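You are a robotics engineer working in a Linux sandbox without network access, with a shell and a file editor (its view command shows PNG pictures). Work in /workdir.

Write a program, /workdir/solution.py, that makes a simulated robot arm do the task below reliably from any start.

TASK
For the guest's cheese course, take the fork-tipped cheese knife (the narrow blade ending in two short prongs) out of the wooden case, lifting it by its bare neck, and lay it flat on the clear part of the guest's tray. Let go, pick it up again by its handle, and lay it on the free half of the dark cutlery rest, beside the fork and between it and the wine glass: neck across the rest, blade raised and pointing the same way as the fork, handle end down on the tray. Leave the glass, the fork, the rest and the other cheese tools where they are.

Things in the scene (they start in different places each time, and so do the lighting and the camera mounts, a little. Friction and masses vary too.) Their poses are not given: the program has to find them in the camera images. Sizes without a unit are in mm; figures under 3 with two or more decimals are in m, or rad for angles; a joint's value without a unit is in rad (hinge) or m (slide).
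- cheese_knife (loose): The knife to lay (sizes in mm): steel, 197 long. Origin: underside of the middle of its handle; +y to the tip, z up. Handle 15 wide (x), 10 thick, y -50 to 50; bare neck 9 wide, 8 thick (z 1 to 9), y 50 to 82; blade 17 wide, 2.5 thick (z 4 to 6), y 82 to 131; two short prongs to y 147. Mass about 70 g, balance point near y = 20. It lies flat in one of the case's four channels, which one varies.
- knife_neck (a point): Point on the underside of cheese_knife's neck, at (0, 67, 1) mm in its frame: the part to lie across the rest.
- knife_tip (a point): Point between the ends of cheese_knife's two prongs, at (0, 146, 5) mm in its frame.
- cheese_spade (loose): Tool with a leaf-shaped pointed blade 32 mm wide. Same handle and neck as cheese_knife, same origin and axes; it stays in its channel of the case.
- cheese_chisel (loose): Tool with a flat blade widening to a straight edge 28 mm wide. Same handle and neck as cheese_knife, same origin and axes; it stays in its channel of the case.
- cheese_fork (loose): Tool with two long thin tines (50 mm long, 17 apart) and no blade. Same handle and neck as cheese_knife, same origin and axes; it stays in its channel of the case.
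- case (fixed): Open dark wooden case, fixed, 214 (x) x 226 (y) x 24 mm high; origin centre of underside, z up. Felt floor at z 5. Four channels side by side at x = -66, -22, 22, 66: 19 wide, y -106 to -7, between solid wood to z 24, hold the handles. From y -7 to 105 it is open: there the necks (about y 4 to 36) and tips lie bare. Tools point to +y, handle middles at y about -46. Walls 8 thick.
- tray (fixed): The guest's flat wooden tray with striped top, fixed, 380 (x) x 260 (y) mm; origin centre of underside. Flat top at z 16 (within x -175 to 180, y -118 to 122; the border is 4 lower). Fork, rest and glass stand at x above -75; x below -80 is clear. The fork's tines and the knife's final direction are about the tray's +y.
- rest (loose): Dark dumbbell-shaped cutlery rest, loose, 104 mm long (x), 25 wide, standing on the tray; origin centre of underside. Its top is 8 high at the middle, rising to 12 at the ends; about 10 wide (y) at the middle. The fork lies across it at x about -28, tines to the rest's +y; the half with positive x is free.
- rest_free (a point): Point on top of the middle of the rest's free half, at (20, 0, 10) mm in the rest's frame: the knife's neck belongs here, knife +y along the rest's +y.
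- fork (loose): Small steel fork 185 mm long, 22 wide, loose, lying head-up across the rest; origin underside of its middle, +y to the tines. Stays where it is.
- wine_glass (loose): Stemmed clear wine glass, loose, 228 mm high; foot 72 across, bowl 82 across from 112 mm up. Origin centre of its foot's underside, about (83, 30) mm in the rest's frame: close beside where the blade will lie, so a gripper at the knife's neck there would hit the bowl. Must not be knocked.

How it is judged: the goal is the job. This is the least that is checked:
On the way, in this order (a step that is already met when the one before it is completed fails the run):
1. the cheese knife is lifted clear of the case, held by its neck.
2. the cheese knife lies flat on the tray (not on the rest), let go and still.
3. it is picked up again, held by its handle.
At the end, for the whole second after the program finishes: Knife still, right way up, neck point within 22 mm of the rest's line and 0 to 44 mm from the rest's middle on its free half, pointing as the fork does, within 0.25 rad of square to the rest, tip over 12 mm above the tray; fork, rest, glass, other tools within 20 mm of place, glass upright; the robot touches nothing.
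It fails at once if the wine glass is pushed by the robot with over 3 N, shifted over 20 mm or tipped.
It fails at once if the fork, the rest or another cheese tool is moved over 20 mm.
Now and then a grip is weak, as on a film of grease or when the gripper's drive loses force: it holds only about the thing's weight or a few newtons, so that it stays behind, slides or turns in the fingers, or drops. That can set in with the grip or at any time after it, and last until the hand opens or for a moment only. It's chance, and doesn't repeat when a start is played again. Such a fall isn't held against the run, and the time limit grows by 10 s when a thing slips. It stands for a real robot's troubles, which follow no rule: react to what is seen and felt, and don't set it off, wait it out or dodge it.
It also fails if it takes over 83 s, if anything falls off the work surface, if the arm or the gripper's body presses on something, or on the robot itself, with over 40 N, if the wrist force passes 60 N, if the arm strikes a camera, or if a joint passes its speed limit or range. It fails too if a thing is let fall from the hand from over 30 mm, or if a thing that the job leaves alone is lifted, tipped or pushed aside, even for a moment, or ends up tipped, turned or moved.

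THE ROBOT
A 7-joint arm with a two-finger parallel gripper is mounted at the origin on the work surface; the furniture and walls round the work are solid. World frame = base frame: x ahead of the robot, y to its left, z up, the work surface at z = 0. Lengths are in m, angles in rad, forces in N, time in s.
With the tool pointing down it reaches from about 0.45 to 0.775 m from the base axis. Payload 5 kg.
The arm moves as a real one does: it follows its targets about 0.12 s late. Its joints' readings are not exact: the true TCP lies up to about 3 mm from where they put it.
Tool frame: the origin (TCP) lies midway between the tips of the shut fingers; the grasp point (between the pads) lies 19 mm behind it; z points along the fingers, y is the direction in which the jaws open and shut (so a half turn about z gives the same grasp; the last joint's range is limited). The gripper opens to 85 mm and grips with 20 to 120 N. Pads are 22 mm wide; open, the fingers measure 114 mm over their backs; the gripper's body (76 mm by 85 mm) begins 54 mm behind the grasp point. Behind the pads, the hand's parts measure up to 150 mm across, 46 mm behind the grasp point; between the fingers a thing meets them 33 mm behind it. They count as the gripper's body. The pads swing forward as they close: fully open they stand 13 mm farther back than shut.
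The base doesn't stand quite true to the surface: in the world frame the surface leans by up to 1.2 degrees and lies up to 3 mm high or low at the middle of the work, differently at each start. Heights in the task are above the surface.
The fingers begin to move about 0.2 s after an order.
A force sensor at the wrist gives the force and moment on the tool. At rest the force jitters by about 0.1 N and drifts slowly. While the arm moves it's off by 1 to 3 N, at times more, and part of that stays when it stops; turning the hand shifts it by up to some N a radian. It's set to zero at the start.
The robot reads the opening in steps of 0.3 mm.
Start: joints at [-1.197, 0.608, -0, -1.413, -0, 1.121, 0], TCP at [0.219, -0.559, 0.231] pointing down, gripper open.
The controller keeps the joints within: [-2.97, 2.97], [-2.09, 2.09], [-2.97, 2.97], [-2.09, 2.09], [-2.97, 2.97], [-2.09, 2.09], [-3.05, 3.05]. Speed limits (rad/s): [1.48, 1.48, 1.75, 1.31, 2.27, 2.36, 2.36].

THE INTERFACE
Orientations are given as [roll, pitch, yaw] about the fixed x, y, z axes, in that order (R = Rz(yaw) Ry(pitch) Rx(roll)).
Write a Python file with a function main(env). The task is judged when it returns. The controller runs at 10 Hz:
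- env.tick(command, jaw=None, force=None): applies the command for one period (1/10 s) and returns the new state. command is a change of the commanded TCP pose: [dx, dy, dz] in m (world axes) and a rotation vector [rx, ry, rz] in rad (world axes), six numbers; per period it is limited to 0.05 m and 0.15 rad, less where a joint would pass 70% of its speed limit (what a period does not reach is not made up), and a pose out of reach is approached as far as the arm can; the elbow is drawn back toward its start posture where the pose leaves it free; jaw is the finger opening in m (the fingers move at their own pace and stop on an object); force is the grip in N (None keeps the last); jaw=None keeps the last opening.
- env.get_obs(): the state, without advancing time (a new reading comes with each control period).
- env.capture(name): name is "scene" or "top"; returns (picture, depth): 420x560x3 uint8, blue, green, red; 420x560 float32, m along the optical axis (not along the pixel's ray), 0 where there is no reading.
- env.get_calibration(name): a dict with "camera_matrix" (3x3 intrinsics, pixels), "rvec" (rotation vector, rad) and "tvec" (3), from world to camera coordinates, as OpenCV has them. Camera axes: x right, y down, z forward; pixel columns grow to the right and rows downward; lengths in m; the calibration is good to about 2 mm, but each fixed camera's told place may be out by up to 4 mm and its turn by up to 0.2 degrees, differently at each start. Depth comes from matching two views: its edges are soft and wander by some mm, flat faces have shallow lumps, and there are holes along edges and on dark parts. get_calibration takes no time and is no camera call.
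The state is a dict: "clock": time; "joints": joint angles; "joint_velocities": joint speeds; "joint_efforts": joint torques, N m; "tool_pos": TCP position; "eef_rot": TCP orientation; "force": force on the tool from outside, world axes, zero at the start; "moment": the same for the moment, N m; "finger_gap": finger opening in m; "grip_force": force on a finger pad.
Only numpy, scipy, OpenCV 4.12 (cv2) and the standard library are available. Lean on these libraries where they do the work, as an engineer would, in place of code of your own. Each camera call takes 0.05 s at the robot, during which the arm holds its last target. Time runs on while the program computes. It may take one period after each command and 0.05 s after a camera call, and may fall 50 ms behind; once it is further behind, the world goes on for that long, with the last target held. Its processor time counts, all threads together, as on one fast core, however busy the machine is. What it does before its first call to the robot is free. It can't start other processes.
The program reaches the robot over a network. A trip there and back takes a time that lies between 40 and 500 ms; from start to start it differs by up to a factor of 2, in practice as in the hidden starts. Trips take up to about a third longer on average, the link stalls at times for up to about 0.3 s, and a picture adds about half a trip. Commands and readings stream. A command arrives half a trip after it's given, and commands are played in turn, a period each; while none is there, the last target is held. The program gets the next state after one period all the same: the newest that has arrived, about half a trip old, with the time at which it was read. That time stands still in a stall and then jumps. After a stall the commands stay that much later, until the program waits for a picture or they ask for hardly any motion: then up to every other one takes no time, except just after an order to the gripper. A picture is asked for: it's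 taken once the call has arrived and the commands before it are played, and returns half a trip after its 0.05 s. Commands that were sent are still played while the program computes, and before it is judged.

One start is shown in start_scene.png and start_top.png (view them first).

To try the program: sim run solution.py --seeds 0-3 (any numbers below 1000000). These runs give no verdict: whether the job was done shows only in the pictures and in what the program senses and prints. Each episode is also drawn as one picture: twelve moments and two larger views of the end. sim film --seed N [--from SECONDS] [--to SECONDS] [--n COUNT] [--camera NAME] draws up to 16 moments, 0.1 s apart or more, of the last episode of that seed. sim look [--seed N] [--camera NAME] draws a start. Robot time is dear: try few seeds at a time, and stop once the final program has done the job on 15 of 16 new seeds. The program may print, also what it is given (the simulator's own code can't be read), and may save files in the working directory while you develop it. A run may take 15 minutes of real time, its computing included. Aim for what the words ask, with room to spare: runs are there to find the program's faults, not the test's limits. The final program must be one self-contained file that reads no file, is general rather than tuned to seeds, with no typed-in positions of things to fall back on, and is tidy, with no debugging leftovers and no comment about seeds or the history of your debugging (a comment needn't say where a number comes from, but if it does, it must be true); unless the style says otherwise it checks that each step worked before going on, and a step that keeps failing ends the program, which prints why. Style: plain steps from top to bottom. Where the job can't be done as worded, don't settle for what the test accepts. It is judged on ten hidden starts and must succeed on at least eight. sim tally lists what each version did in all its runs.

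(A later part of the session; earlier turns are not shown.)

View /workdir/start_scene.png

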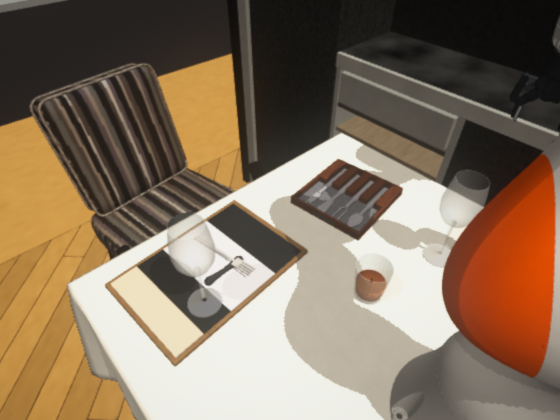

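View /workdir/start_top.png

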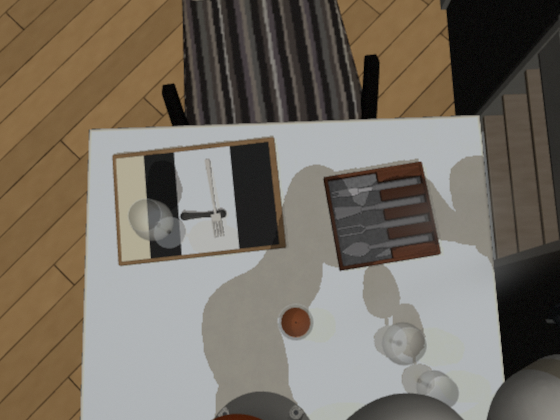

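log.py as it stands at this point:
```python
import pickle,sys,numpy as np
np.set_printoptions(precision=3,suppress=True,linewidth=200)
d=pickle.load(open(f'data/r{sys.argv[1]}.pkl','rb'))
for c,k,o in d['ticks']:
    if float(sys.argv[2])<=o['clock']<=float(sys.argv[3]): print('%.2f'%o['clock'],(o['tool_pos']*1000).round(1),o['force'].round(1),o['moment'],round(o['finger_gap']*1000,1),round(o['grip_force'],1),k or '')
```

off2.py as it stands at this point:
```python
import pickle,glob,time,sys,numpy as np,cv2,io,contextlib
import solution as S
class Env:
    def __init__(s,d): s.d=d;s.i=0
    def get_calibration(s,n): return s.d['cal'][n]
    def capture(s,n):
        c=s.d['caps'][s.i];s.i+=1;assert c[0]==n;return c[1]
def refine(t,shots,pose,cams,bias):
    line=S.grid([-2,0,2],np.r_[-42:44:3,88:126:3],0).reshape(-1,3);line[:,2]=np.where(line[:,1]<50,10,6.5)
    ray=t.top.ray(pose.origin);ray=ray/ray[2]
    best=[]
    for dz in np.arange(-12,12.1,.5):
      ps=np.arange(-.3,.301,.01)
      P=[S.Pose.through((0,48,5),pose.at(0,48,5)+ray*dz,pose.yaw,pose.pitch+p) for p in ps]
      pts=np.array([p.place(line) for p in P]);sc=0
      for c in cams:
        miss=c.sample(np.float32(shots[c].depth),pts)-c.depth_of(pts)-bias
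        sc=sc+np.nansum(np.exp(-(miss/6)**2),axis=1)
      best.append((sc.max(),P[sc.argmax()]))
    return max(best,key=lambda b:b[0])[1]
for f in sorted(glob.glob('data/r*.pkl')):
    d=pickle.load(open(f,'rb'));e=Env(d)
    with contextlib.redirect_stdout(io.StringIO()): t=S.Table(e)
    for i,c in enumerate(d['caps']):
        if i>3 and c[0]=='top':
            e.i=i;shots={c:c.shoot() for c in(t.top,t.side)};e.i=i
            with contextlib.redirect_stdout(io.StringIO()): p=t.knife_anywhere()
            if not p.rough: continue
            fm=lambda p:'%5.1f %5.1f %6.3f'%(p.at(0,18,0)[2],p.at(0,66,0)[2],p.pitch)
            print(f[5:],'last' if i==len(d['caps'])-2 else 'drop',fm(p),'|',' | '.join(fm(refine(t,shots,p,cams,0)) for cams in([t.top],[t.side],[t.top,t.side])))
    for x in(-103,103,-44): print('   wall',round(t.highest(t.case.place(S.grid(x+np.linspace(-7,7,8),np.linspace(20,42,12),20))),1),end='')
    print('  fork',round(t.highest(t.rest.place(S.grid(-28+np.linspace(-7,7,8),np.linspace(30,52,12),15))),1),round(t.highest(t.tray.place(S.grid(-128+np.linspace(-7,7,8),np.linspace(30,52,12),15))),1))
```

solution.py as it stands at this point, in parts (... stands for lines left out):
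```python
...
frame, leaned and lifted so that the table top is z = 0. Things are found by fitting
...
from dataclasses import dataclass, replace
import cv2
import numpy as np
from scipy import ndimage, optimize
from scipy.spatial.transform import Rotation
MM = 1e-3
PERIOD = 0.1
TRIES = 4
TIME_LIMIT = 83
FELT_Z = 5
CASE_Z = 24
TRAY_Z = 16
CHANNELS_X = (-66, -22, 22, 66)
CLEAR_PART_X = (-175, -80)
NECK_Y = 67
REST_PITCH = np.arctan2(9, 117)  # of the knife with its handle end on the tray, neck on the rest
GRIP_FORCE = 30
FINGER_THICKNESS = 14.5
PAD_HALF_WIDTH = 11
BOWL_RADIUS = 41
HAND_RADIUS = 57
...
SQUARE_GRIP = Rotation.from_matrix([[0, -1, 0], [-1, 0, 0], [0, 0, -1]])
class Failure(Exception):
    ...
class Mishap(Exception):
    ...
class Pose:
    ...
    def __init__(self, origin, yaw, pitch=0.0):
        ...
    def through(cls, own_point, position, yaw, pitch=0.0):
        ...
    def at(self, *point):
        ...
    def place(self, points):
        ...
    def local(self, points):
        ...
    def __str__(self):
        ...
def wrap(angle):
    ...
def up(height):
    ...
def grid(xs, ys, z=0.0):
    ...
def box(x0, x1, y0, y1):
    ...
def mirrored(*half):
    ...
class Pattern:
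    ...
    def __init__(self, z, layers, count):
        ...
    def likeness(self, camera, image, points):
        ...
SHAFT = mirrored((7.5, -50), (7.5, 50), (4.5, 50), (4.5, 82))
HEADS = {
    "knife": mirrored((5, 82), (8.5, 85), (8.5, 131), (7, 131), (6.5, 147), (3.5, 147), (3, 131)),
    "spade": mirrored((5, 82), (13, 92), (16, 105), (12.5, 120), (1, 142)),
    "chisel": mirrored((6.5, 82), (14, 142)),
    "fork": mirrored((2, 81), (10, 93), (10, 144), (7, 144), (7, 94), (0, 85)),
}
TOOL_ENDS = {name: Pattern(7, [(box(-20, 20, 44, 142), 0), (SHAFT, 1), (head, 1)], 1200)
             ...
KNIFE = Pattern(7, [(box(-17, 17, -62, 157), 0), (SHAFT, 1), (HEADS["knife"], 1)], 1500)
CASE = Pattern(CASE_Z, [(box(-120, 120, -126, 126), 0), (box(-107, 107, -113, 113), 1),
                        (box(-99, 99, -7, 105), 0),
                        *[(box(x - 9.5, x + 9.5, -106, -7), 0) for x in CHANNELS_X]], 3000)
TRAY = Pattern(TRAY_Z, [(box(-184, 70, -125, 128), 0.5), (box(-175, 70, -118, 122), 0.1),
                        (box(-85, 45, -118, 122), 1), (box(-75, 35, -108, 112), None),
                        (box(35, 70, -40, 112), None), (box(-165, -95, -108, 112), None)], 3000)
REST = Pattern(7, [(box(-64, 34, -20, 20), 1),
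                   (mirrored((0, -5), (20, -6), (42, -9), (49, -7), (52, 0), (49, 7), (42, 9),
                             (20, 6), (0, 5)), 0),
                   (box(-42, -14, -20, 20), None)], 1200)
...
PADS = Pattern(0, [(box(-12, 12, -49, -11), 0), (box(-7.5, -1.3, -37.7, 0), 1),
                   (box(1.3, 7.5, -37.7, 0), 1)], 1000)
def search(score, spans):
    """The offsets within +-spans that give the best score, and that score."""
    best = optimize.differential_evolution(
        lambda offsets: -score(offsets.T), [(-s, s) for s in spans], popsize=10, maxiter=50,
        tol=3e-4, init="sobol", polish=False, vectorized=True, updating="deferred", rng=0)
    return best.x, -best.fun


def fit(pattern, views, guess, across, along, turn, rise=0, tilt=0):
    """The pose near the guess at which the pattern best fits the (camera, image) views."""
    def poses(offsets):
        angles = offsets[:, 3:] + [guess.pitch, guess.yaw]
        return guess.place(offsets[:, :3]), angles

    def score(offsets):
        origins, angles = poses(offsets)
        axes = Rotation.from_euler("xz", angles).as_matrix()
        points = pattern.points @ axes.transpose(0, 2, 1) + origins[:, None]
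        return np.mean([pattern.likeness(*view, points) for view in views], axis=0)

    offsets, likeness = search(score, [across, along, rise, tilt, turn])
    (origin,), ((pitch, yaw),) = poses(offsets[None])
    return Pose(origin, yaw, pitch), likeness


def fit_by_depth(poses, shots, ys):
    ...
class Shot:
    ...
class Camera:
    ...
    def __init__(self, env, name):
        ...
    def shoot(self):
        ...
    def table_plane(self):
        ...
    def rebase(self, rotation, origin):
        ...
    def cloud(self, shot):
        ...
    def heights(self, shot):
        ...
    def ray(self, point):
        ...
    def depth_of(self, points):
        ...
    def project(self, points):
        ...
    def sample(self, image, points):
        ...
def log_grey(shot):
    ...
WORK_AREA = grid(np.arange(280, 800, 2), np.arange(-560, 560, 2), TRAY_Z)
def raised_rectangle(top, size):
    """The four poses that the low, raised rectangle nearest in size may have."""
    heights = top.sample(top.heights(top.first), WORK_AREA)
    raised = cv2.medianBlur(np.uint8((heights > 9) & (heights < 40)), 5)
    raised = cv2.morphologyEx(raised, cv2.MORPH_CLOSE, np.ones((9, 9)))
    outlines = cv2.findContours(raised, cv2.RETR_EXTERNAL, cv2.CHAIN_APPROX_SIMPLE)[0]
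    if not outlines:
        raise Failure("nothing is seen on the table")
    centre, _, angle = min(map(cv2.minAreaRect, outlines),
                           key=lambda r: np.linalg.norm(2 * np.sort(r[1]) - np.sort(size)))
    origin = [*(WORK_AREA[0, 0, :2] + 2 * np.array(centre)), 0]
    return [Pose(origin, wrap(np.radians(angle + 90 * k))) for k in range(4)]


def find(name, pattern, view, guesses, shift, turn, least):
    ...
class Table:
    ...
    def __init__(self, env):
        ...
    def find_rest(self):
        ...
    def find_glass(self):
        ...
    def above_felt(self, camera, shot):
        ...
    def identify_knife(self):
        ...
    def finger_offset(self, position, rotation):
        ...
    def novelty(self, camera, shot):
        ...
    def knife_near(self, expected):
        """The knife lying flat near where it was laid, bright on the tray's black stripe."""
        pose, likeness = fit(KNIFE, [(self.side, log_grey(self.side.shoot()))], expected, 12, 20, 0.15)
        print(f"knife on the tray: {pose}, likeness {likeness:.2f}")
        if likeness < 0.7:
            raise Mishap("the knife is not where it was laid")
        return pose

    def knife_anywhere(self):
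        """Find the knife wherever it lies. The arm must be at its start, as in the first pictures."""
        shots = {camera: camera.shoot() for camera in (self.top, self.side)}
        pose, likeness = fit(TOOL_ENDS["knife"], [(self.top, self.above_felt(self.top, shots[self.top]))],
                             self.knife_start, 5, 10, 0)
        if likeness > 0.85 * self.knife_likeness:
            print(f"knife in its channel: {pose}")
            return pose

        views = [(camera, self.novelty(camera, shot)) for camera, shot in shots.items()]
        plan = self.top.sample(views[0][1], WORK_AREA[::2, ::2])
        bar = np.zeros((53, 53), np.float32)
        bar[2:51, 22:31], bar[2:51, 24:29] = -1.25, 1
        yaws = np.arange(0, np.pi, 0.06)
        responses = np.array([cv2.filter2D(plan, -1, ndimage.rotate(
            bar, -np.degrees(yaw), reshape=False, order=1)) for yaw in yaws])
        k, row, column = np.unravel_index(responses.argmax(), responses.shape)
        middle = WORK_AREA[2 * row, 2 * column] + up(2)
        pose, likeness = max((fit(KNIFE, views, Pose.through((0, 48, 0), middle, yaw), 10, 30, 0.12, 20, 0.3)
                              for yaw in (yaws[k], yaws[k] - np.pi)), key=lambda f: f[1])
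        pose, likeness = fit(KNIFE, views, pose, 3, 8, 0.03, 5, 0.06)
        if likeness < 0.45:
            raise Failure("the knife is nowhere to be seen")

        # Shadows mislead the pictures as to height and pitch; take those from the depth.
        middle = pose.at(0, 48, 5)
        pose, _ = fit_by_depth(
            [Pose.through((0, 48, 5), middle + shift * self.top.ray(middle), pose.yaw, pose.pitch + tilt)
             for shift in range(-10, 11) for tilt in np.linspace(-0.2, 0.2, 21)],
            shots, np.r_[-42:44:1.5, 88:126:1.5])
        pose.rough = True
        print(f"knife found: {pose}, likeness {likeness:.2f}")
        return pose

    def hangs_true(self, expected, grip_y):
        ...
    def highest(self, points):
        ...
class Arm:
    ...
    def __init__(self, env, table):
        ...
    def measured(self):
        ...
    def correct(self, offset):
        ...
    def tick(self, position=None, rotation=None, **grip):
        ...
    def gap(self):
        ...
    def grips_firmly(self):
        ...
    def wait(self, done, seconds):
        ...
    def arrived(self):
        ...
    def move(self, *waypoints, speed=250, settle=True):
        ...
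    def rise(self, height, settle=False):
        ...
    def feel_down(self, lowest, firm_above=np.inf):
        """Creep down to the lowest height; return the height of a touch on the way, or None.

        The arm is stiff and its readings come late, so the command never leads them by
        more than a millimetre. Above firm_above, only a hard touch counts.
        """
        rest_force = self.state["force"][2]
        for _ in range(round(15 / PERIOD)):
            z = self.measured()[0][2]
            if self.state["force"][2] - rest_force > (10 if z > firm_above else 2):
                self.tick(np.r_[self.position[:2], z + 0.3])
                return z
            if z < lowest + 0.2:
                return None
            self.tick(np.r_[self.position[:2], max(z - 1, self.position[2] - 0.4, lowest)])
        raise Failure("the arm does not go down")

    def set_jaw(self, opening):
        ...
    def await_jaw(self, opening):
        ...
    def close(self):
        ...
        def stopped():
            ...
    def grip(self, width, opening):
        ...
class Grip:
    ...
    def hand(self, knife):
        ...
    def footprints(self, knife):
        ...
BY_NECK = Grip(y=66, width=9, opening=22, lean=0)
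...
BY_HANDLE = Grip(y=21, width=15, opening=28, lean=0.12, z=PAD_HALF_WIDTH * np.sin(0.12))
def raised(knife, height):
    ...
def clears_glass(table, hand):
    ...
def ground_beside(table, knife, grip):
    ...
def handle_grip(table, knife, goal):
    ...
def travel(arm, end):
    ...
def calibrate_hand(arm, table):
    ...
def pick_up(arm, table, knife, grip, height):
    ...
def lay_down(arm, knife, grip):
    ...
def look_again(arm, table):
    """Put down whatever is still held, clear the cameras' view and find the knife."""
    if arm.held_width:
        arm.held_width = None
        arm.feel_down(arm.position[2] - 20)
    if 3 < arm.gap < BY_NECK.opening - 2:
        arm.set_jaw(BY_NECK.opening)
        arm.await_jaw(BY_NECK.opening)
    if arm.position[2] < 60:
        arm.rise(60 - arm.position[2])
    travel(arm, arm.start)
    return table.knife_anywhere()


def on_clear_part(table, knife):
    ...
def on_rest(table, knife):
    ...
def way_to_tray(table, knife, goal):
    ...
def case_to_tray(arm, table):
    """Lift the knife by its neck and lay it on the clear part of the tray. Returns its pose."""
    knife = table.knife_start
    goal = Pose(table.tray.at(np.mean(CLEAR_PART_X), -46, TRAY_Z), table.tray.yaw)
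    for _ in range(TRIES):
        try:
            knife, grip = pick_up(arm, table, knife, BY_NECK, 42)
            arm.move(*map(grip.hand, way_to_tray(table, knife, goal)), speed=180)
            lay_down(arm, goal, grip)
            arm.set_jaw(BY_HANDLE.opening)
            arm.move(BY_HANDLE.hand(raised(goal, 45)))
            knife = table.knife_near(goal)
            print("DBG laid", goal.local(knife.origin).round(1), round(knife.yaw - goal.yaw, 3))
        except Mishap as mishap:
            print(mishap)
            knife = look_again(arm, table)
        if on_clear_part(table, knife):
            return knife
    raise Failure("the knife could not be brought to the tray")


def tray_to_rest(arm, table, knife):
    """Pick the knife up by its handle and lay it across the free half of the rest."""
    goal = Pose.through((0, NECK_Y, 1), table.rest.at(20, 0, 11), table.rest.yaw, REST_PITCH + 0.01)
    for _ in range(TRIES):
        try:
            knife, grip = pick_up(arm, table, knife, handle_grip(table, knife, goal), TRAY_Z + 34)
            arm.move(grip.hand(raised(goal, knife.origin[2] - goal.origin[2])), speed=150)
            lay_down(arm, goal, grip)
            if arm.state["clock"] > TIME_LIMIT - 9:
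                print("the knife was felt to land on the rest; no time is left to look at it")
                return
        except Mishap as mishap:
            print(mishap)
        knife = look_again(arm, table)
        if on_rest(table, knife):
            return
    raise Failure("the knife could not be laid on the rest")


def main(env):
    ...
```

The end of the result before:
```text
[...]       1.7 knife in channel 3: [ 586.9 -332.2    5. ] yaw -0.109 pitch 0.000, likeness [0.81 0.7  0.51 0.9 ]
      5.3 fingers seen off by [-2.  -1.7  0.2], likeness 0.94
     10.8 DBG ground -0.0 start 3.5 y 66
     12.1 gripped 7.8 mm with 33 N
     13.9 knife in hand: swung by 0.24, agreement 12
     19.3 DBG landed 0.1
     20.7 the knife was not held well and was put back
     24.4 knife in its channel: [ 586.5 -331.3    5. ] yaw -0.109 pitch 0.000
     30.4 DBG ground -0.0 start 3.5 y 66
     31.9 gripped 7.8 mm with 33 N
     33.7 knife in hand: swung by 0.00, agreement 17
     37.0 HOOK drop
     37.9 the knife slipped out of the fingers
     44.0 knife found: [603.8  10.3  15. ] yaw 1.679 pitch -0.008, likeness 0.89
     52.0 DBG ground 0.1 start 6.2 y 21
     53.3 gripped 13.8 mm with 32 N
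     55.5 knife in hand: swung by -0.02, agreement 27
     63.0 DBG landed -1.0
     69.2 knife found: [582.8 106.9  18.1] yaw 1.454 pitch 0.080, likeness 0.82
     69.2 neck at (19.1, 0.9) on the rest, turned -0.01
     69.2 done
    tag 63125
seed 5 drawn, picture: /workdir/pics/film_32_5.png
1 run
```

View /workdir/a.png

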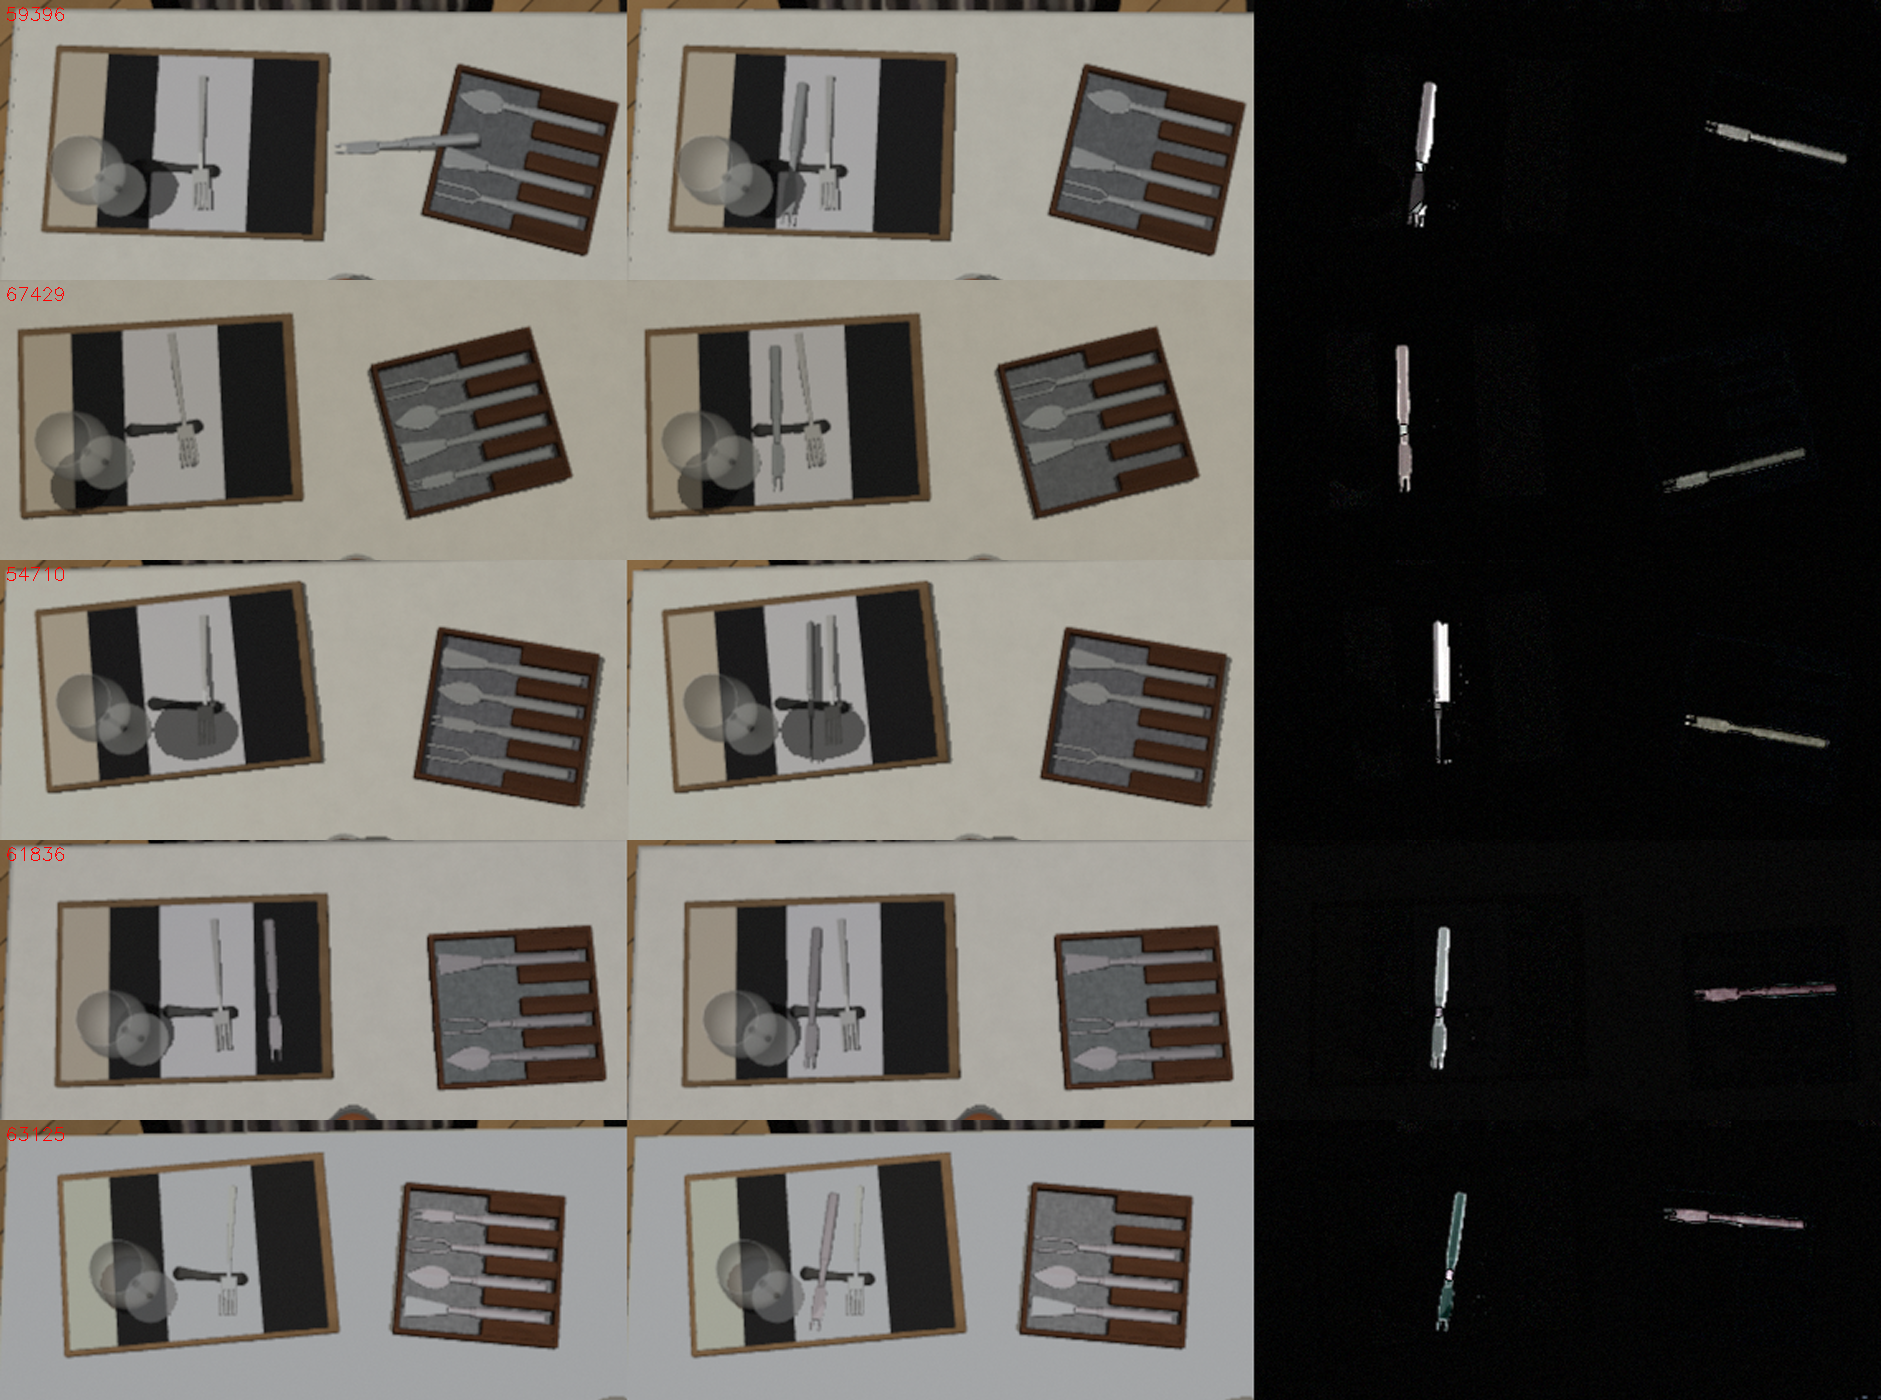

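```bash
cd /workdir; python3 - <<'E'
import pickle,numpy as np
for t in('59396','63125'):
  d=pickle.load(open(f'data/r{t}.pkl','rb'))
  print(t,[(round(o['clock'],1),round(np.linalg.norm(o['force']))) for c,k,o in d['ticks'] if np.linalg.norm(o['force'])>12])
E
python3 log.py 59396 51.5 57.3; python3 log.py 63125 11.8 16 | awk 'NR%2'
```

```text
59396 [(11.8, 14), (38.2, 19), (38.3, 25), (38.4, 34), (38.5, 29), (46.3, 14), (46.4, 17), (46.5, 15)]
63125 [(11.0, 14), (30.6, 12), (30.6, 16), (52.1, 15), (52.2, 18), (52.3, 14), (53.1, 17)]
51.62 [547.9 164.1  57.7] [-0.7 -0.2 -0.5] [-0.033 -0.239  0.006] 13.6 34.6 
51.73 [547.9 164.1  57.7] [-0.7 -0.2 -0.5] [-0.046 -0.238  0.001] 13.6 34.6 
51.83 [547.9 164.1  57.5] [-0.6 -0.2 -0.4] [-0.045 -0.243  0.004] 13.6 34.6 
51.92 [547.9 164.1  56.8] [-1.1 -0.2 -0.7] [-0.045 -0.233  0.013] 13.6 34.6 
52.02 [547.9 164.2  55.3] [-0.8 -0.5 -0.2] [-0.04  -0.23   0.011] 13.6 34.6 
52.13 [547.9 164.2  52.2] [-0.9 -0.3 -0.1] [-0.043 -0.23   0.007] 13.6 34.6 
52.23 [547.9 164.2  48.9] [-0.8  0.3 -0.5] [-0.04  -0.243  0.002] 13.6 34.6 
52.33 [547.9 164.3  44.8] [-0.9 -0.1 -0.4] [-0.037 -0.243  0.015] 13.6 34.6 
52.42 [547.9 164.3  41.8] [-0.9 -0.5 -0. ] [-0.038 -0.233  0.01 ] 13.6 34.6 
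52.52 [547.8 164.4  38.9] [-0.8 -0.5 -0.4] [-0.026 -0.232  0.003] 13.6 34.6 
52.62 [547.8 164.4  37.1] [-0.7 -0.2 -0.6] [-0.037 -0.238  0.009] 13.6 34.6 
52.69 [547.8 164.4  36.1] [-0.5 -0.2 -0.8] [-0.042 -0.237  0.001] 13.6 34.6 
52.82 [547.8 164.4  35.5] [-0.6 -0.2 -0.5] [-0.042 -0.246  0.001] 13.6 34.6 
52.93 [547.8 164.4  35.4] [-0.8 -0.2 -0.4] [-0.041 -0.238 -0.   ] 13.6 34.6 
53.00 [547.8 164.4  35.4] [-0.7 -0.1 -0.4] [-0.036 -0.248  0.007] 13.6 34.6 
53.12 [547.9 164.4  35.4] [-0.7 -0.1 -0.4] [-0.042 -0.23  -0.002] 13.6 34.6 
53.23 [547.9 164.4  35.3] [-0.5 -0.3 -0.3] [-0.044 -0.249  0.006] 13.6 34.6 
53.33 [547.9 164.4  35. ] [-0.7 -0.2 -0.3] [-0.044 -0.248  0.01 ] 13.6 34.6 
53.42 [547.9 164.4  34.6] [-0.7  0.1 -0.5] [-0.042 -0.24   0.01 ] 13.6 34.6 
53.52 [547.9 164.4  34.4] [-0.8 -0.2 -0.4] [-0.037 -0.241  0.003] 13.6 34.6 
53.62 [547.9 164.4  34.4] [-0.8 -0.1 -0.4] [-0.035 -0.237  0.005] 13.6 34.6 
53.73 [547.9 164.4  34.2] [-0.7 -0.2 -0.3] [-0.044 -0.233  0.001] 13.6 34.6 
53.82 [547.9 164.4  34. ] [-0.9 -0.3 -0.4] [-0.041 -0.233  0.001] 13.6 34.6 
53.92 [547.9 164.4  33.6] [-0.7 -0.3 -0.2] [-0.052 -0.234  0.006] 13.6 34.6 
54.02 [547.9 164.4  33.4] [-0.8 -0.3 -0.4] [-0.042 -0.24   0.007] 13.6 34.6 
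54.13 [547.9 164.4  33.3] [-0.8 -0.3 -0.3] [-0.039 -0.24   0.002] 13.6 34.6 
54.23 [547.9 164.4  33.2] [-0.8 -0.2 -0.2] [-0.034 -0.235  0.005] 13.6 34.6 
54.33 [547.9 164.4  32.9] [-0.8 -0.1 -0.4] [-0.035 -0.228  0.011] 13.6 34.6 
54.42 [547.9 164.4  32.7] [-0.8 -0.  -0.2] [-0.043 -0.224  0.003] 13.6 34.6 
54.51 [547.8 164.4  32.5] [-0.7 -0.1 -0.2] [-0.041 -0.242  0.005] 13.6 34.6 
54.62 [547.9 164.4  32.3] [-0.9 -0.2 -0.2] [-0.032 -0.243  0.001] 13.6 34.6 
54.70 [547.9 164.4  32.2] [-0.8 -0.2 -0.3] [-0.035 -0.239 -0.   ] 13.6 34.6 
54.82 [547.8 164.4  31.9] [-0.7 -0.1 -0.3] [-0.033 -0.233  0.004] 13.6 34.6 
54.92 [547.9 164.4  31.7] [-0.8 -0.1 -0.4] [-0.034 -0.228 -0.002] 13.6 34.6 
55.02 [547.8 164.5  31.5] [-1.1 -0.1 -0.1] [-0.038 -0.22   0.011] 13.6 34.6 
55.12 [547.9 164.5  31.3] [-0.9 -0.2  0.2] [-0.035 -0.189  0.017] 13.6 34.7 
55.22 [547.9 164.5  31.2] [-0.8 -0.1  0.4] [-0.021 -0.158  0.008] 13.6 34.7 
55.33 [547.9 164.5  30.9] [-0.7 -0.1  1.3] [-0.021 -0.111  0.009] 13.6 34.8 
55.43 [547.9 164.5  30.7] [-0.7 -0.1  1.9] [-0.011 -0.062  0.003] 13.6 34.9 
55.52 [547.9 164.5  30.5] [-0.7 -0.1  2.6] [-0.024 -0.024  0.007] 13.6 34.9 
55.62 [547.9 164.5  30.4] [-0.5 -0.3  3. ] [-0.019  0.003  0.008] 13.6 35.0 
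55.73 [547.9 164.5  30.2] [-0.5 -0.3  3.4] [-0.016  0.052  0.016] 13.6 35.1 
55.83 [547.9 164.5  30.1] [-0.4 -0.4  5. ] [-0.025  0.145  0.019] 13.6 35.2 {'jaw': 0.028, 'force': 30}
55.92 [547.9 164.5  30. ] [-1.1 -0.6  8.8] [-0.062  0.423  0.033] 13.6 35.6 
56.02 [547.9 164.5  30.1] [-0.9 -0.6  4.5] [-0.053  0.216  0.034] 13.6 35.2 
56.11 [547.9 164.5  30.5] [-1.  -0.3  2.5] [-0.029  0.07   0.02 ] 13.6 34.9 
56.22 [547.9 164.5  30.7] [-1.  -0.3  1.7] [-0.032  0.006  0.008] 13.6 34.9 
56.33 [547.9 164.5  30.7] [-0.8 -0.3  0.1] [-0.043 -0.205  0.005] 27.1 0.0 
56.42 [547.9 164.5  30.7] [-0.7 -0.2  0.1] [-0.034 -0.202  0.012] 27.9 0.0 
56.53 [547.9 164.5  30.7] [-0.9 -0.2  0.1] [-0.037 -0.207  0.006] 27.9 0.0 
56.63 [547.9 164.5  30.7] [-0.8 -0.3  0.1] [-0.041 -0.21   0.003] 27.9 0.0 
56.69 [547.8 164.5  30.8] [-0.7 -0.3 -0.2] [-0.05  -0.213  0.005] 27.9 0.0 
56.83 [547.8 164.4  33.8] [-0.8 -0.6 -0.2] [-0.04  -0.206  0.011] 27.9 0.0 
56.92 [547.8 164.3  39.1] [-0.5  0.  -0.8] [-0.031 -0.207  0.006] 27.9 0.0 
57.01 [547.8 164.3  46.4] [-1.8 -0.  -0.2] [-0.033 -0.215  0.005] 27.9 0.0 
57.12 [548.  164.1  58.5] [-1.2  0.1  0.2] [-0.045 -0.205  0.003] 27.9 0.0 
57.22 [548.1 164.   66.8] [-0.9 -0.3  0.4] [-0.043 -0.2    0.006] 27.9 0.0 
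11.88 [ 596.1 -264.9    1.1] [-0.6  0.   2.4] [-0.036  0.122 -0.021] 7.8 33.6 
12.07 [ 596.1 -264.9    1.2] [0.1 0.1 1.5] [-0.019  0.043 -0.016] 7.8 33.5 
12.29 [ 596.1 -264.9    1.2] [-0.1  0.   1.5] [-0.018  0.032 -0.003] 7.8 33.5 
12.48 [ 596.1 -264.9    1.3] [ 0.4  0.  -0.8] [-0.02  -0.025  0.002] 7.8 33.2 
12.65 [ 596.  -264.9    3.7] [ 0.3 -0.3 -1.1] [ 0.006 -0.027 -0.011] 7.8 33.2 
12.88 [ 596.  -265.1   13.3] [ 0.3  0.1 -1.4] [ 0.012 -0.019 -0.009] 7.8 33.2 
13.07 [ 596.1 -265.3   25. ] [ 0.3 -0.1 -0.7] [ 0.    -0.02  -0.005] 7.8 33.2 
13.28 [ 596.1 -265.4   34.1] [ 0.2 -0.2 -0.9] [-0.01  -0.021 -0.029] 7.8 33.2 
13.48 [ 596.1 -265.5   37.8] [ 0.2 -0.1 -0.8] [-0.005 -0.004 -0.008] 7.8 33.2 
14.12 [ 596.  -265.5   38.1] [ 0.4 -0.1 -0.8] [-0.005 -0.002 -0.014] 7.8 33.2 
14.34 [ 596.  -265.5   37.8] [ 0.2 -0.1 -0.8] [-0.017 -0.005 -0.006] 7.8 33.2 
14.50 [ 596.1 -265.4   35.8] [ 0.2 -0.2 -0.4] [-0.006 -0.011 -0.01 ] 7.8 33.2 
14.73 [ 596.1 -265.3   28.7] [ 0.4  0.2 -0.3] [-0.011 -0.022 -0.012] 7.8 33.2 
14.93 [ 596.  -265.2   20.7] [ 0.1 -0.3 -0.6] [ 0.001 -0.016 -0.01 ] 7.8 33.2 
15.11 [ 596.  -265.1   14.3] [-0.   0.1 -0.9] [-0.001 -0.015 -0.01 ] 7.8 33.2 
15.26 [ 596.  -265.    10.5] [-0.2 -0.  -0.9] [ 0.019 -0.018  0.007] 7.8 33.2 
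15.53 [ 596.  -265.     8.6] [ 0.2 -0.  -0.7] [ 0.004 -0.024 -0.01 ] 7.8 33.2 
15.72 [ 596.  -265.     8.6] [ 0.3 -0.  -0.5] [ 0.004 -0.009 -0.01 ] 7.8 33.2 
15.94 [ 596.  -265.     8.1] [ 0.1 -0.1 -0.6] [ 0.004 -0.02  -0.009] 7.8 33.2
```

```bash
cd /workdir; python3 - <<'E'
s=open('solution.py').read()
def rep(a,b):
    global s
    assert a in s,a
    s=s.replace(a,b)
s=''.join(l for l in s.splitlines(True) if 'DBG' not in l)
rep('''    raised = cv2.medianBlur(np.uint8((heights > 9) & (heights < 40)), 5)
    raised = cv2.morphologyEx(raised, cv2.MORPH_CLOSE, np.ones((9, 9)))
    outlines = cv2.findContours(raised,''','''    near_tall = ndimage.maximum_filter(heights > 45, 13)
    low = cv2.medianBlur(np.uint8((heights > 9) & ~near_tall), 5)
    low = cv2.morphologyEx(low, cv2.MORPH_CLOSE, np.ones((9, 9)))
    outlines = cv2.findContours(low,''')
rep('''    def knife_anywhere(self):
        """Find the knife wherever it lies. The arm must be at its start, as in the first pictures."""''','''    def knife_anywhere(self, heading):
        """Find the knife wherever it lies, pointing within a quarter turn of the heading.

        The arm must be at its start, so that the shadows are those of the first pictures.
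        """''')
rep("yaws = np.arange(0, np.pi, 0.06)","yaws = heading + np.arange(-np.pi / 2, np.pi / 2, 0.06)")
rep('''        pose, likeness = max((fit(KNIFE, views, Pose.through((0, 48, 0), middle, yaw), 10, 30, 0.12, 20, 0.3)
                              for yaw in (yaws[k], yaws[k] - np.pi)), key=lambda f: f[1])
''','''        pose, _ = fit(KNIFE, views, Pose.through((0, 48, 0), middle, yaws[k]), 10, 30, 0.12, 20, 0.3)
''')
rep('''        plan = self.top''','''        # A knife-sized bar, tried at every place and heading of a plan view, gives the first guess.
        plan = self.top''')
rep('''    if arm.position[2] < 60:
''','''    x, y, _ = (arm.rotation * SQUARE_GRIP.inv()).apply([0, 1, 0])
    if arm.position[2] < 60:
''')
rep("table.knife_anywhere()","table.knife_anywhere(heading=np.arctan2(-x, y))")
rep("way_to_tray(table, knife, goal)), speed=180)","way_to_tray(table, knife, goal)), speed=180, settle=False)")
rep("arm.move(grip.hand(raised(goal, knife.origin[2] - goal.origin[2])), speed=150)","arm.move(grip.hand(raised(goal, 25)), speed=150, settle=False)")
rep("REST_PITCH + 0.01)","REST_PITCH + 0.02)")
rep('''    goal = Pose.through((0, NECK_Y, 1), table.rest''','''    # A little steeper than it will lie, so that the handle end lands before the loose rest is pressed.
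    goal = Pose.through((0, NECK_Y, 1), table.rest''')
rep("max(z - 1, self","max(z - 0.9, self")
rep('''def fit(pattern, views, guess, across, along, turn, rise=0, tilt=0):
    """The pose near the guess at which the pattern best fits the (camera, image) views."""''','''def fit(pattern, views, guess, across, along, turn, rise=0, tilt=0):
    """The pose at which the pattern best fits the (camera, image) views, and its likeness.

    The further arguments say how far it may be from the guess, in the guess's own axes.
    """''')
open('solution.py','w').write(s)
E
sed -i 's/t.knife_anywhere()/t.knife_anywhere(1.0)/' off2.py; python3 off2.py | grep -v wall | cut -c1-45; python3 off.py | grep "knife\|finger\|Fail"; python3 -m pyflakes solution.py; awk 'length>105' solution.py; cat solution.py | sed -n '425,700p'
```

```text
r54710.pkl last  22.2  24.3  0.045 |  20.0  1
r59396.pkl drop  21.6  11.7 -0.207 |  19.9   
r59396.pkl last  20.1  24.8  0.097 |  19.3  2
r61836.pkl drop  15.6  15.5 -0.001 |  15.4  1
r61836.pkl last  19.8  24.0  0.086 |  19.0  2
r63125.pkl drop  14.7  14.3 -0.008 |  14.9  1
r63125.pkl last  19.9  23.5  0.075 |  19.1  2
r63285.pkl last  19.9  23.9  0.084 |  19.7  2
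r67429.pkl last  21.4  24.8  0.071 |  21.4  2
r84644.pkl last  19.4  23.7  0.089 |  18.9  2
r90272.pkl drop  16.6  16.1 -0.010 |  14.7  1
r90272.pkl last  20.3  24.7  0.091 |  19.6  2
knife in channel 0: [ 453.7 -323.8    5. ] yaw 0.226 pitch 0.000, likeness [0.92 0.82 0.73 0.51]
knife in channel 1: [ 468.1 -350.8    5. ] yaw -0.202 pitch 0.000, likeness [0.57 0.94 0.76 0.84]
knife in channel 2: [ 531.4 -364.4    5. ] yaw -0.243 pitch 0.000, likeness [0.57 0.84 0.95 0.77]
knife in channel 2: [ 509.3 -362.2    5. ] yaw 0.042 pitch 0.000, likeness [0.71 0.48 0.91 0.81]
knife in channel 3: [ 586.9 -332.2    5. ] yaw -0.109 pitch 0.000, likeness [0.81 0.7  0.51 0.9 ]
fingers seen off by [-1.3 -1.7 -0.6], likeness 0.90
knife in channel 1: [ 501.  -337.1    5. ] yaw -0.214 pitch 0.000, likeness [0.73 0.89 0.82 0.48]
fingers seen off by [-4.4 -0.5 -0.5], likeness 0.94
knife in channel 0: [ 447.6 -307.8    5. ] yaw -0.133 pitch 0.000, likeness [0.89 0.5  0.7  0.81]
fingers seen off by [ 1.5 -1.   1. ], likeness 0.94
knife in channel 1: [ 489.6 -356.3    5. ] yaw -0.060 pitch 0.000, likeness [0.51 0.9  0.81 0.74]
fingers seen off by [ 0.9 -2.9 -1.3], likeness 0.86
knife in channel 3: [ 609.7 -347.9    5. ] yaw 0.139 pitch 0.000, likeness [0.5  0.73 0.82 0.9 ]
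fingers seen off by [ 5.5 -0.3 -0.6], likeness 0.80
knife in channel 2: [ 525.4 -310.3    5. ] yaw 0.142 pitch 0.000, likeness [0.74 0.51 0.92 0.82]
fingers seen off by [-2.2 -2.4  2.9], likeness 0.95
        pose, likeness = fit(TOOL_ENDS["knife"], [(self.top, self.above_felt(self.top, shots[self.top]))],
        """
        seen = np.nan_to_num(self.top.sample(self.top.heights(self.top.first), points))
        x, y, _ = self.case.local(points).T
        over_case = (abs(x) < 109) & (abs(y) < 115)
        over_felt = (abs(x) < 97) & (y > -5) & (y < 103)
        x, y, _ = self.tray.local(points).T
        over_tray = (abs(x) < 192) & (abs(y) < 132)
        known = np.select([over_felt, over_case, over_tray], [FELT_Z, CASE_Z, TRAY_Z])
        return max(known.max(), ndimage.uniform_filter(seen, 5).max())


# ---------------------------------------------------------------- the arm

class Arm:
    """Moves the fingertips in the table frame, watching the wrist force and the grip."""

    def __init__(self, env, table):
        self.env = env
        self.lean = Rotation.from_rotvec((table.top.lean + table.side.lean) / 2)
        self.shift = up(-(table.top.table_z + table.side.table_z) / 2)
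        self.state = env.get_obs()
        self.position, self.rotation = self.measured()  # the commanded pose from here on
        self.start = self.position, self.rotation
        self.held_width = None

    def measured(self):
        back = self.lean.inv()
        return (back.apply(self.state["tool_pos"] / MM) + self.shift,
                back * Rotation.from_euler("xyz", self.state["eef_rot"]))

    def correct(self, offset):
        """Take in that the fingers really are this far from where they were thought to be."""
        self.shift = self.shift + offset
        self.position = self.position + offset
        self.start = self.start[0] + offset, self.start[1]

    def tick(self, position=None, rotation=None, **grip):
        position = self.position if position is None else position
        rotation = self.rotation if rotation is None else rotation
        step = self.lean.apply([(position - self.position) * MM,
                                (rotation * self.rotation.inv()).as_rotvec()])
        self.position, self.rotation = position, rotation
        self.state = self.env.tick(step.ravel(), **grip)
        if self.held_width and self.gap < self.held_width / 2:
            self.held_width = None
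            raise Mishap("the knife slipped out of the fingers")

    @property
    def gap(self):
        return self.state["finger_gap"] / MM

    @property
    def grips_firmly(self):
        return self.state["grip_force"] > 0.6 * GRIP_FORCE

    def wait(self, done, seconds):
        for _ in range(round(seconds / PERIOD)):
            self.tick()
            if done():
                return True
        return False

    def arrived(self):
        position, rotation = self.measured()
        return (np.linalg.norm(position - self.position) < 0.4
                and (rotation * self.rotation.inv()).magnitude() < 0.004)

    def move(self, *waypoints, speed=250, settle=True):
        """Go through the (position, rotation) waypoints with rounded corners; stop at the last."""
        for _ in range(2):
            first = self.rotation
            knots = np.array([[*p, *(r * first.inv()).as_rotvec()]
                              for p, r in [(self.position, first), *waypoints]])
            legs = np.linalg.norm(np.diff(knots, axis=0).reshape(-1, 2, 3), axis=2)
            times = np.r_[0, np.cumsum(np.max(legs / [speed, 1.0], axis=1) + 1e-6)]
            ticks = np.arange(-PERIOD, times[-1] + 3 * PERIOD, PERIOD)
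            path = np.transpose([np.interp(ticks, times, column) for column in knots.T])
            path = ndimage.convolve1d(path, np.array([1, 2, 2, 2, 1]) / 8, axis=0, mode="nearest")
            force = self.state["force"]
            for point in path:
                self.tick(point[:3], Rotation.from_rotvec(point[3:]) * first)
                if np.linalg.norm(self.state["force"]) > np.linalg.norm(force) + 15:
                    self.tick(*self.measured())
                    raise Mishap("the hand met something on its way")
            if not settle or self.wait(self.arrived, 1.6):
                return
            # The controller cut some steps short: carry on from where the arm is.
            self.position, self.rotation = self.measured()
            waypoints = waypoints[-1:]
        raise Failure(f"the arm cannot reach {waypoints[-1][0].round()}")

    def rise(self, height, settle=False):
        self.move((self.position + up(height), self.rotation), speed=150, settle=settle)

    def feel_down(self, lowest, firm_above=np.inf):
        """Creep down to the lowest height; return the height of a touch on the way, or None.

        The arm is stiff and its readings come late, so the command never leads them by
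        more than a millimetre. Above firm_above, only a hard touch counts.
        """
        rest_force = self.state["force"][2]
        for _ in range(round(15 / PERIOD)):
            z = self.measured()[0][2]
            if self.state["force"][2] - rest_force > (10 if z > firm_above else 2):
                self.tick(np.r_[self.position[:2], z + 0.3])
                return z
            if z < lowest + 0.2:
                return None
            self.tick(np.r_[self.position[:2], max(z - 0.9, self.position[2] - 0.4, lowest)])
        raise Failure("the arm does not go down")

    def set_jaw(self, opening):
        self.held_width = None
        self.tick(jaw=opening * MM, force=GRIP_FORCE)

    def await_jaw(self, opening):
        if not self.wait(lambda: abs(self.gap - opening) < 1, 3):
            raise Mishap(f"the fingers stop at {self.gap:.1f} mm instead of {opening}")

    def close(self):
        """Shut the fingers until they stop."""
        before, gaps = self.gap, {}

        def stopped():
            gaps[self.state["clock"]] = self.gap
            return len(gaps) > 2 and self.gap < before - 2 and np.ptp(list(gaps.values())[-3:]) < 0.4

        self.set_jaw(0)
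        self.wait(stopped, 3)

    def grip(self, width, opening):
        """Take a firm hold of a part of about this width; a grip that feels weak is taken anew."""
        for _ in range(TRIES):
            self.close()
            print(f"gripped {self.gap:.1f} mm with {self.state['grip_force']:.0f} N")
            if abs(self.gap - width) > 3.5:
                raise Mishap(f"the fingers closed to {self.gap:.1f} mm on a part {width} mm wide")
            if self.grips_firmly:
                self.held_width = self.gap
                return
            self.set_jaw(opening)
            self.await_jaw(opening)
        raise Failure("the grip stays weak")


# ---------------------------------------------------------------- handling the knife

@dataclass(frozen=True)
class Grip:
    """How the knife is held."""
    y: float        # place along the knife
    width: float    # of the knife there
    opening: float  # of the jaws, going in and coming away
    lean: float     # of the hand toward the handle end
    z: float = 0.0  # of the fingertips above the knife's underside

    def hand(self, knife):
        """The hand's pose that goes with a pose of the knife."""
        return (knife.at(0, self.y, self.z),
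                knife.rotation * Rotation.from_euler("x", self.lean) * SQUARE_GRIP)

    def footprints(self, knife):
        """The patches on which the two open fingers come down."""
        xs = self.opening / 2 + np.linspace(0, FINGER_THICKNESS, 8)
        ys = self.y + np.linspace(-PAD_HALF_WIDTH, PAD_HALF_WIDTH, 12)
        return [knife.place(grid(side * xs, ys)) for side in (-1, 1)]


# A narrow opening fits between the neck and the case's wall.
BY_NECK = Grip(y=66, width=9, opening=22, lean=0)
# At the balance point, leaning away from the wine glass; z makes the pads' low corner level
# with the knife's underside.
BY_HANDLE = Grip(y=21, width=15, opening=28, lean=0.12, z=PAD_HALF_WIDTH * np.sin(0.12))


def raised(knife, height):
    return Pose(knife.origin + up(height), knife.yaw, knife.pitch)


def clears_glass(table, hand):
    position, rotation = hand
    axis = position - np.outer([120, 170, 220], rotation.apply([0, 0, 1]))
    return np.linalg.norm(axis[:, :2] - table.glass, axis=1).min() > BOWL_RADIUS + HAND_RADIUS + 5


def ground_beside(table, knife, grip):
    """The height of what the open fingers would come down on, relative to the knife's underside."""
    if not knife.rough:
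        return 0
    return max(map(table.highest, grip.footprints(knife))) - knife.at(0, grip.y, 0)[2]


def handle_grip(table, knife, goal):
    """The grip on the handle that has most room, at the balance point unless there is a reason."""
    grips = [replace(BY_HANDLE, y=y) for y in range(BY_HANDLE.y, -36, -10)]
    grips = [g for g in grips if all(clears_glass(table, g.hand(pose)) for pose in (knife, goal))]
    if not grips:
        raise Failure("the handle cannot be held without touching the wine glass")
    return min(grips, key=lambda g: max(ground_beside(table, knife, g), 2) - 0.1 * g.y)


def travel(arm, end):
    """Move the empty hand; a long way is an arc over the low things and round the tall ones."""
    waypoints = []
    ends = np.array([arm.position, end[0]])
    if np.linalg.norm(ends[1] - ends[0]) > 250:
        turn = (end[1] * arm.rotation.inv()).as_rotvec()
        polar = np.c_[np.arctan2(ends[:, 1], ends[:, 0]), np.hypot(*ends.T[:2]), ends[:, 2]]
        for share in (0.25, 0.5, 0.75):
            bearing, radius, z = np.maximum([1 - share, share] @ polar, [-np.pi, 560, 140])
            waypoints.append((np.array([radius * np.cos(bearing), radius * np.sin(bearing), z]),
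                              Rotation.from_rotvec(share * turn) * arm.rotation))
    arm.move(*waypoints, end, speed=400 if waypoints else 250)


def calibrate_hand(arm, table):
    """Show the side of the shut fingers to both cameras, and learn where they really are."""
    spot = table.case.at(0, 125, 60)
    from_top, from_side = table.top.ray(spot), table.side.ray(spot)
    jaws = np.cross(from_top, from_side)
    jaws /= np.linalg.norm(jaws)
    along = Rotation.from_rotvec(-0.75 * jaws).apply(from_top)
    if np.cross(jaws, along) @ from_side < 0:
        jaws = -jaws
    arm.set_jaw(0)
    travel(arm, (spot, Rotation.from_matrix(np.c_[np.cross(jaws, along), jaws, along])))
    for _ in range(TRIES):
        try:
            arm.await_jaw(0)
            return arm.correct(table.finger_offset(*arm.measured()))
        except Mishap as mishap:
            print(mishap)
            arm.rise(15, settle=True)
    raise Failure("the cameras do not find the fingers")


def pick_up(arm, table, knife, grip, height):
    """Grip the knife, lift it to the height and check how it hangs. Returns its pose and the grip."""
    above = grip.hand(raised(knife, 45))
    if not clears_glass(table, above):
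        raise Failure("the knife lies too near the wine glass")
    arm.set_jaw(grip.opening)
    if np.linalg.norm(above[0] - arm.position) > 12:
        travel(arm, above)
    arm.await_jaw(grip.opening)

    # Feel for what the knife lies on, and grip just above that.
    position, rotation = grip.hand(knife)
    start, lowest = (max(ground_beside(table, knife, grip) + 5, -2), -2) if knife.rough else (3.5, -4.5)
    arm.move((position + up(start), rotation), speed=70)
    touch = arm.feel_down(position[2] + lowest)
    if touch is not None:
        arm.move((np.r_[position[:2], touch + 1.2], rotation), settle=False)
        if not knife.rough:
            arm.correct(up(position[2] - touch))
    held = replace(grip, z=knife.local(arm.position)[2])
    arm.grip(grip.width, grip.opening)

    lifted = raised(knife, max(height - knife.origin[2], 25))
    arm.move(held.hand(lifted), speed=60)
    if not (table.hangs_true(lifted, grip.y) and arm.grips_firmly):
        lay_down(arm, knife, held)
        raise Mishap("the knife was not held well and was put back")
    # Fingertips that reach below the knife are the first to land when it is laid down.
    return lifted, replace(held, z=max(held.z, grip.z))


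def lay_down(arm, knife, grip):
    """From above: lower the knife to its pose, feel it land, let go and rise.

    The creep begins high enough not to ram a knife that has just dropped. One that has
    swung in the fingers lands early on one end and is eased level.
    """
    position, rotation = grip.hand(knife)
    arm.move((position + up(7.5), rotation), speed=40)
    touch = arm.feel_down(position[2] - 8, firm_above=position[2] + 2.5)
```

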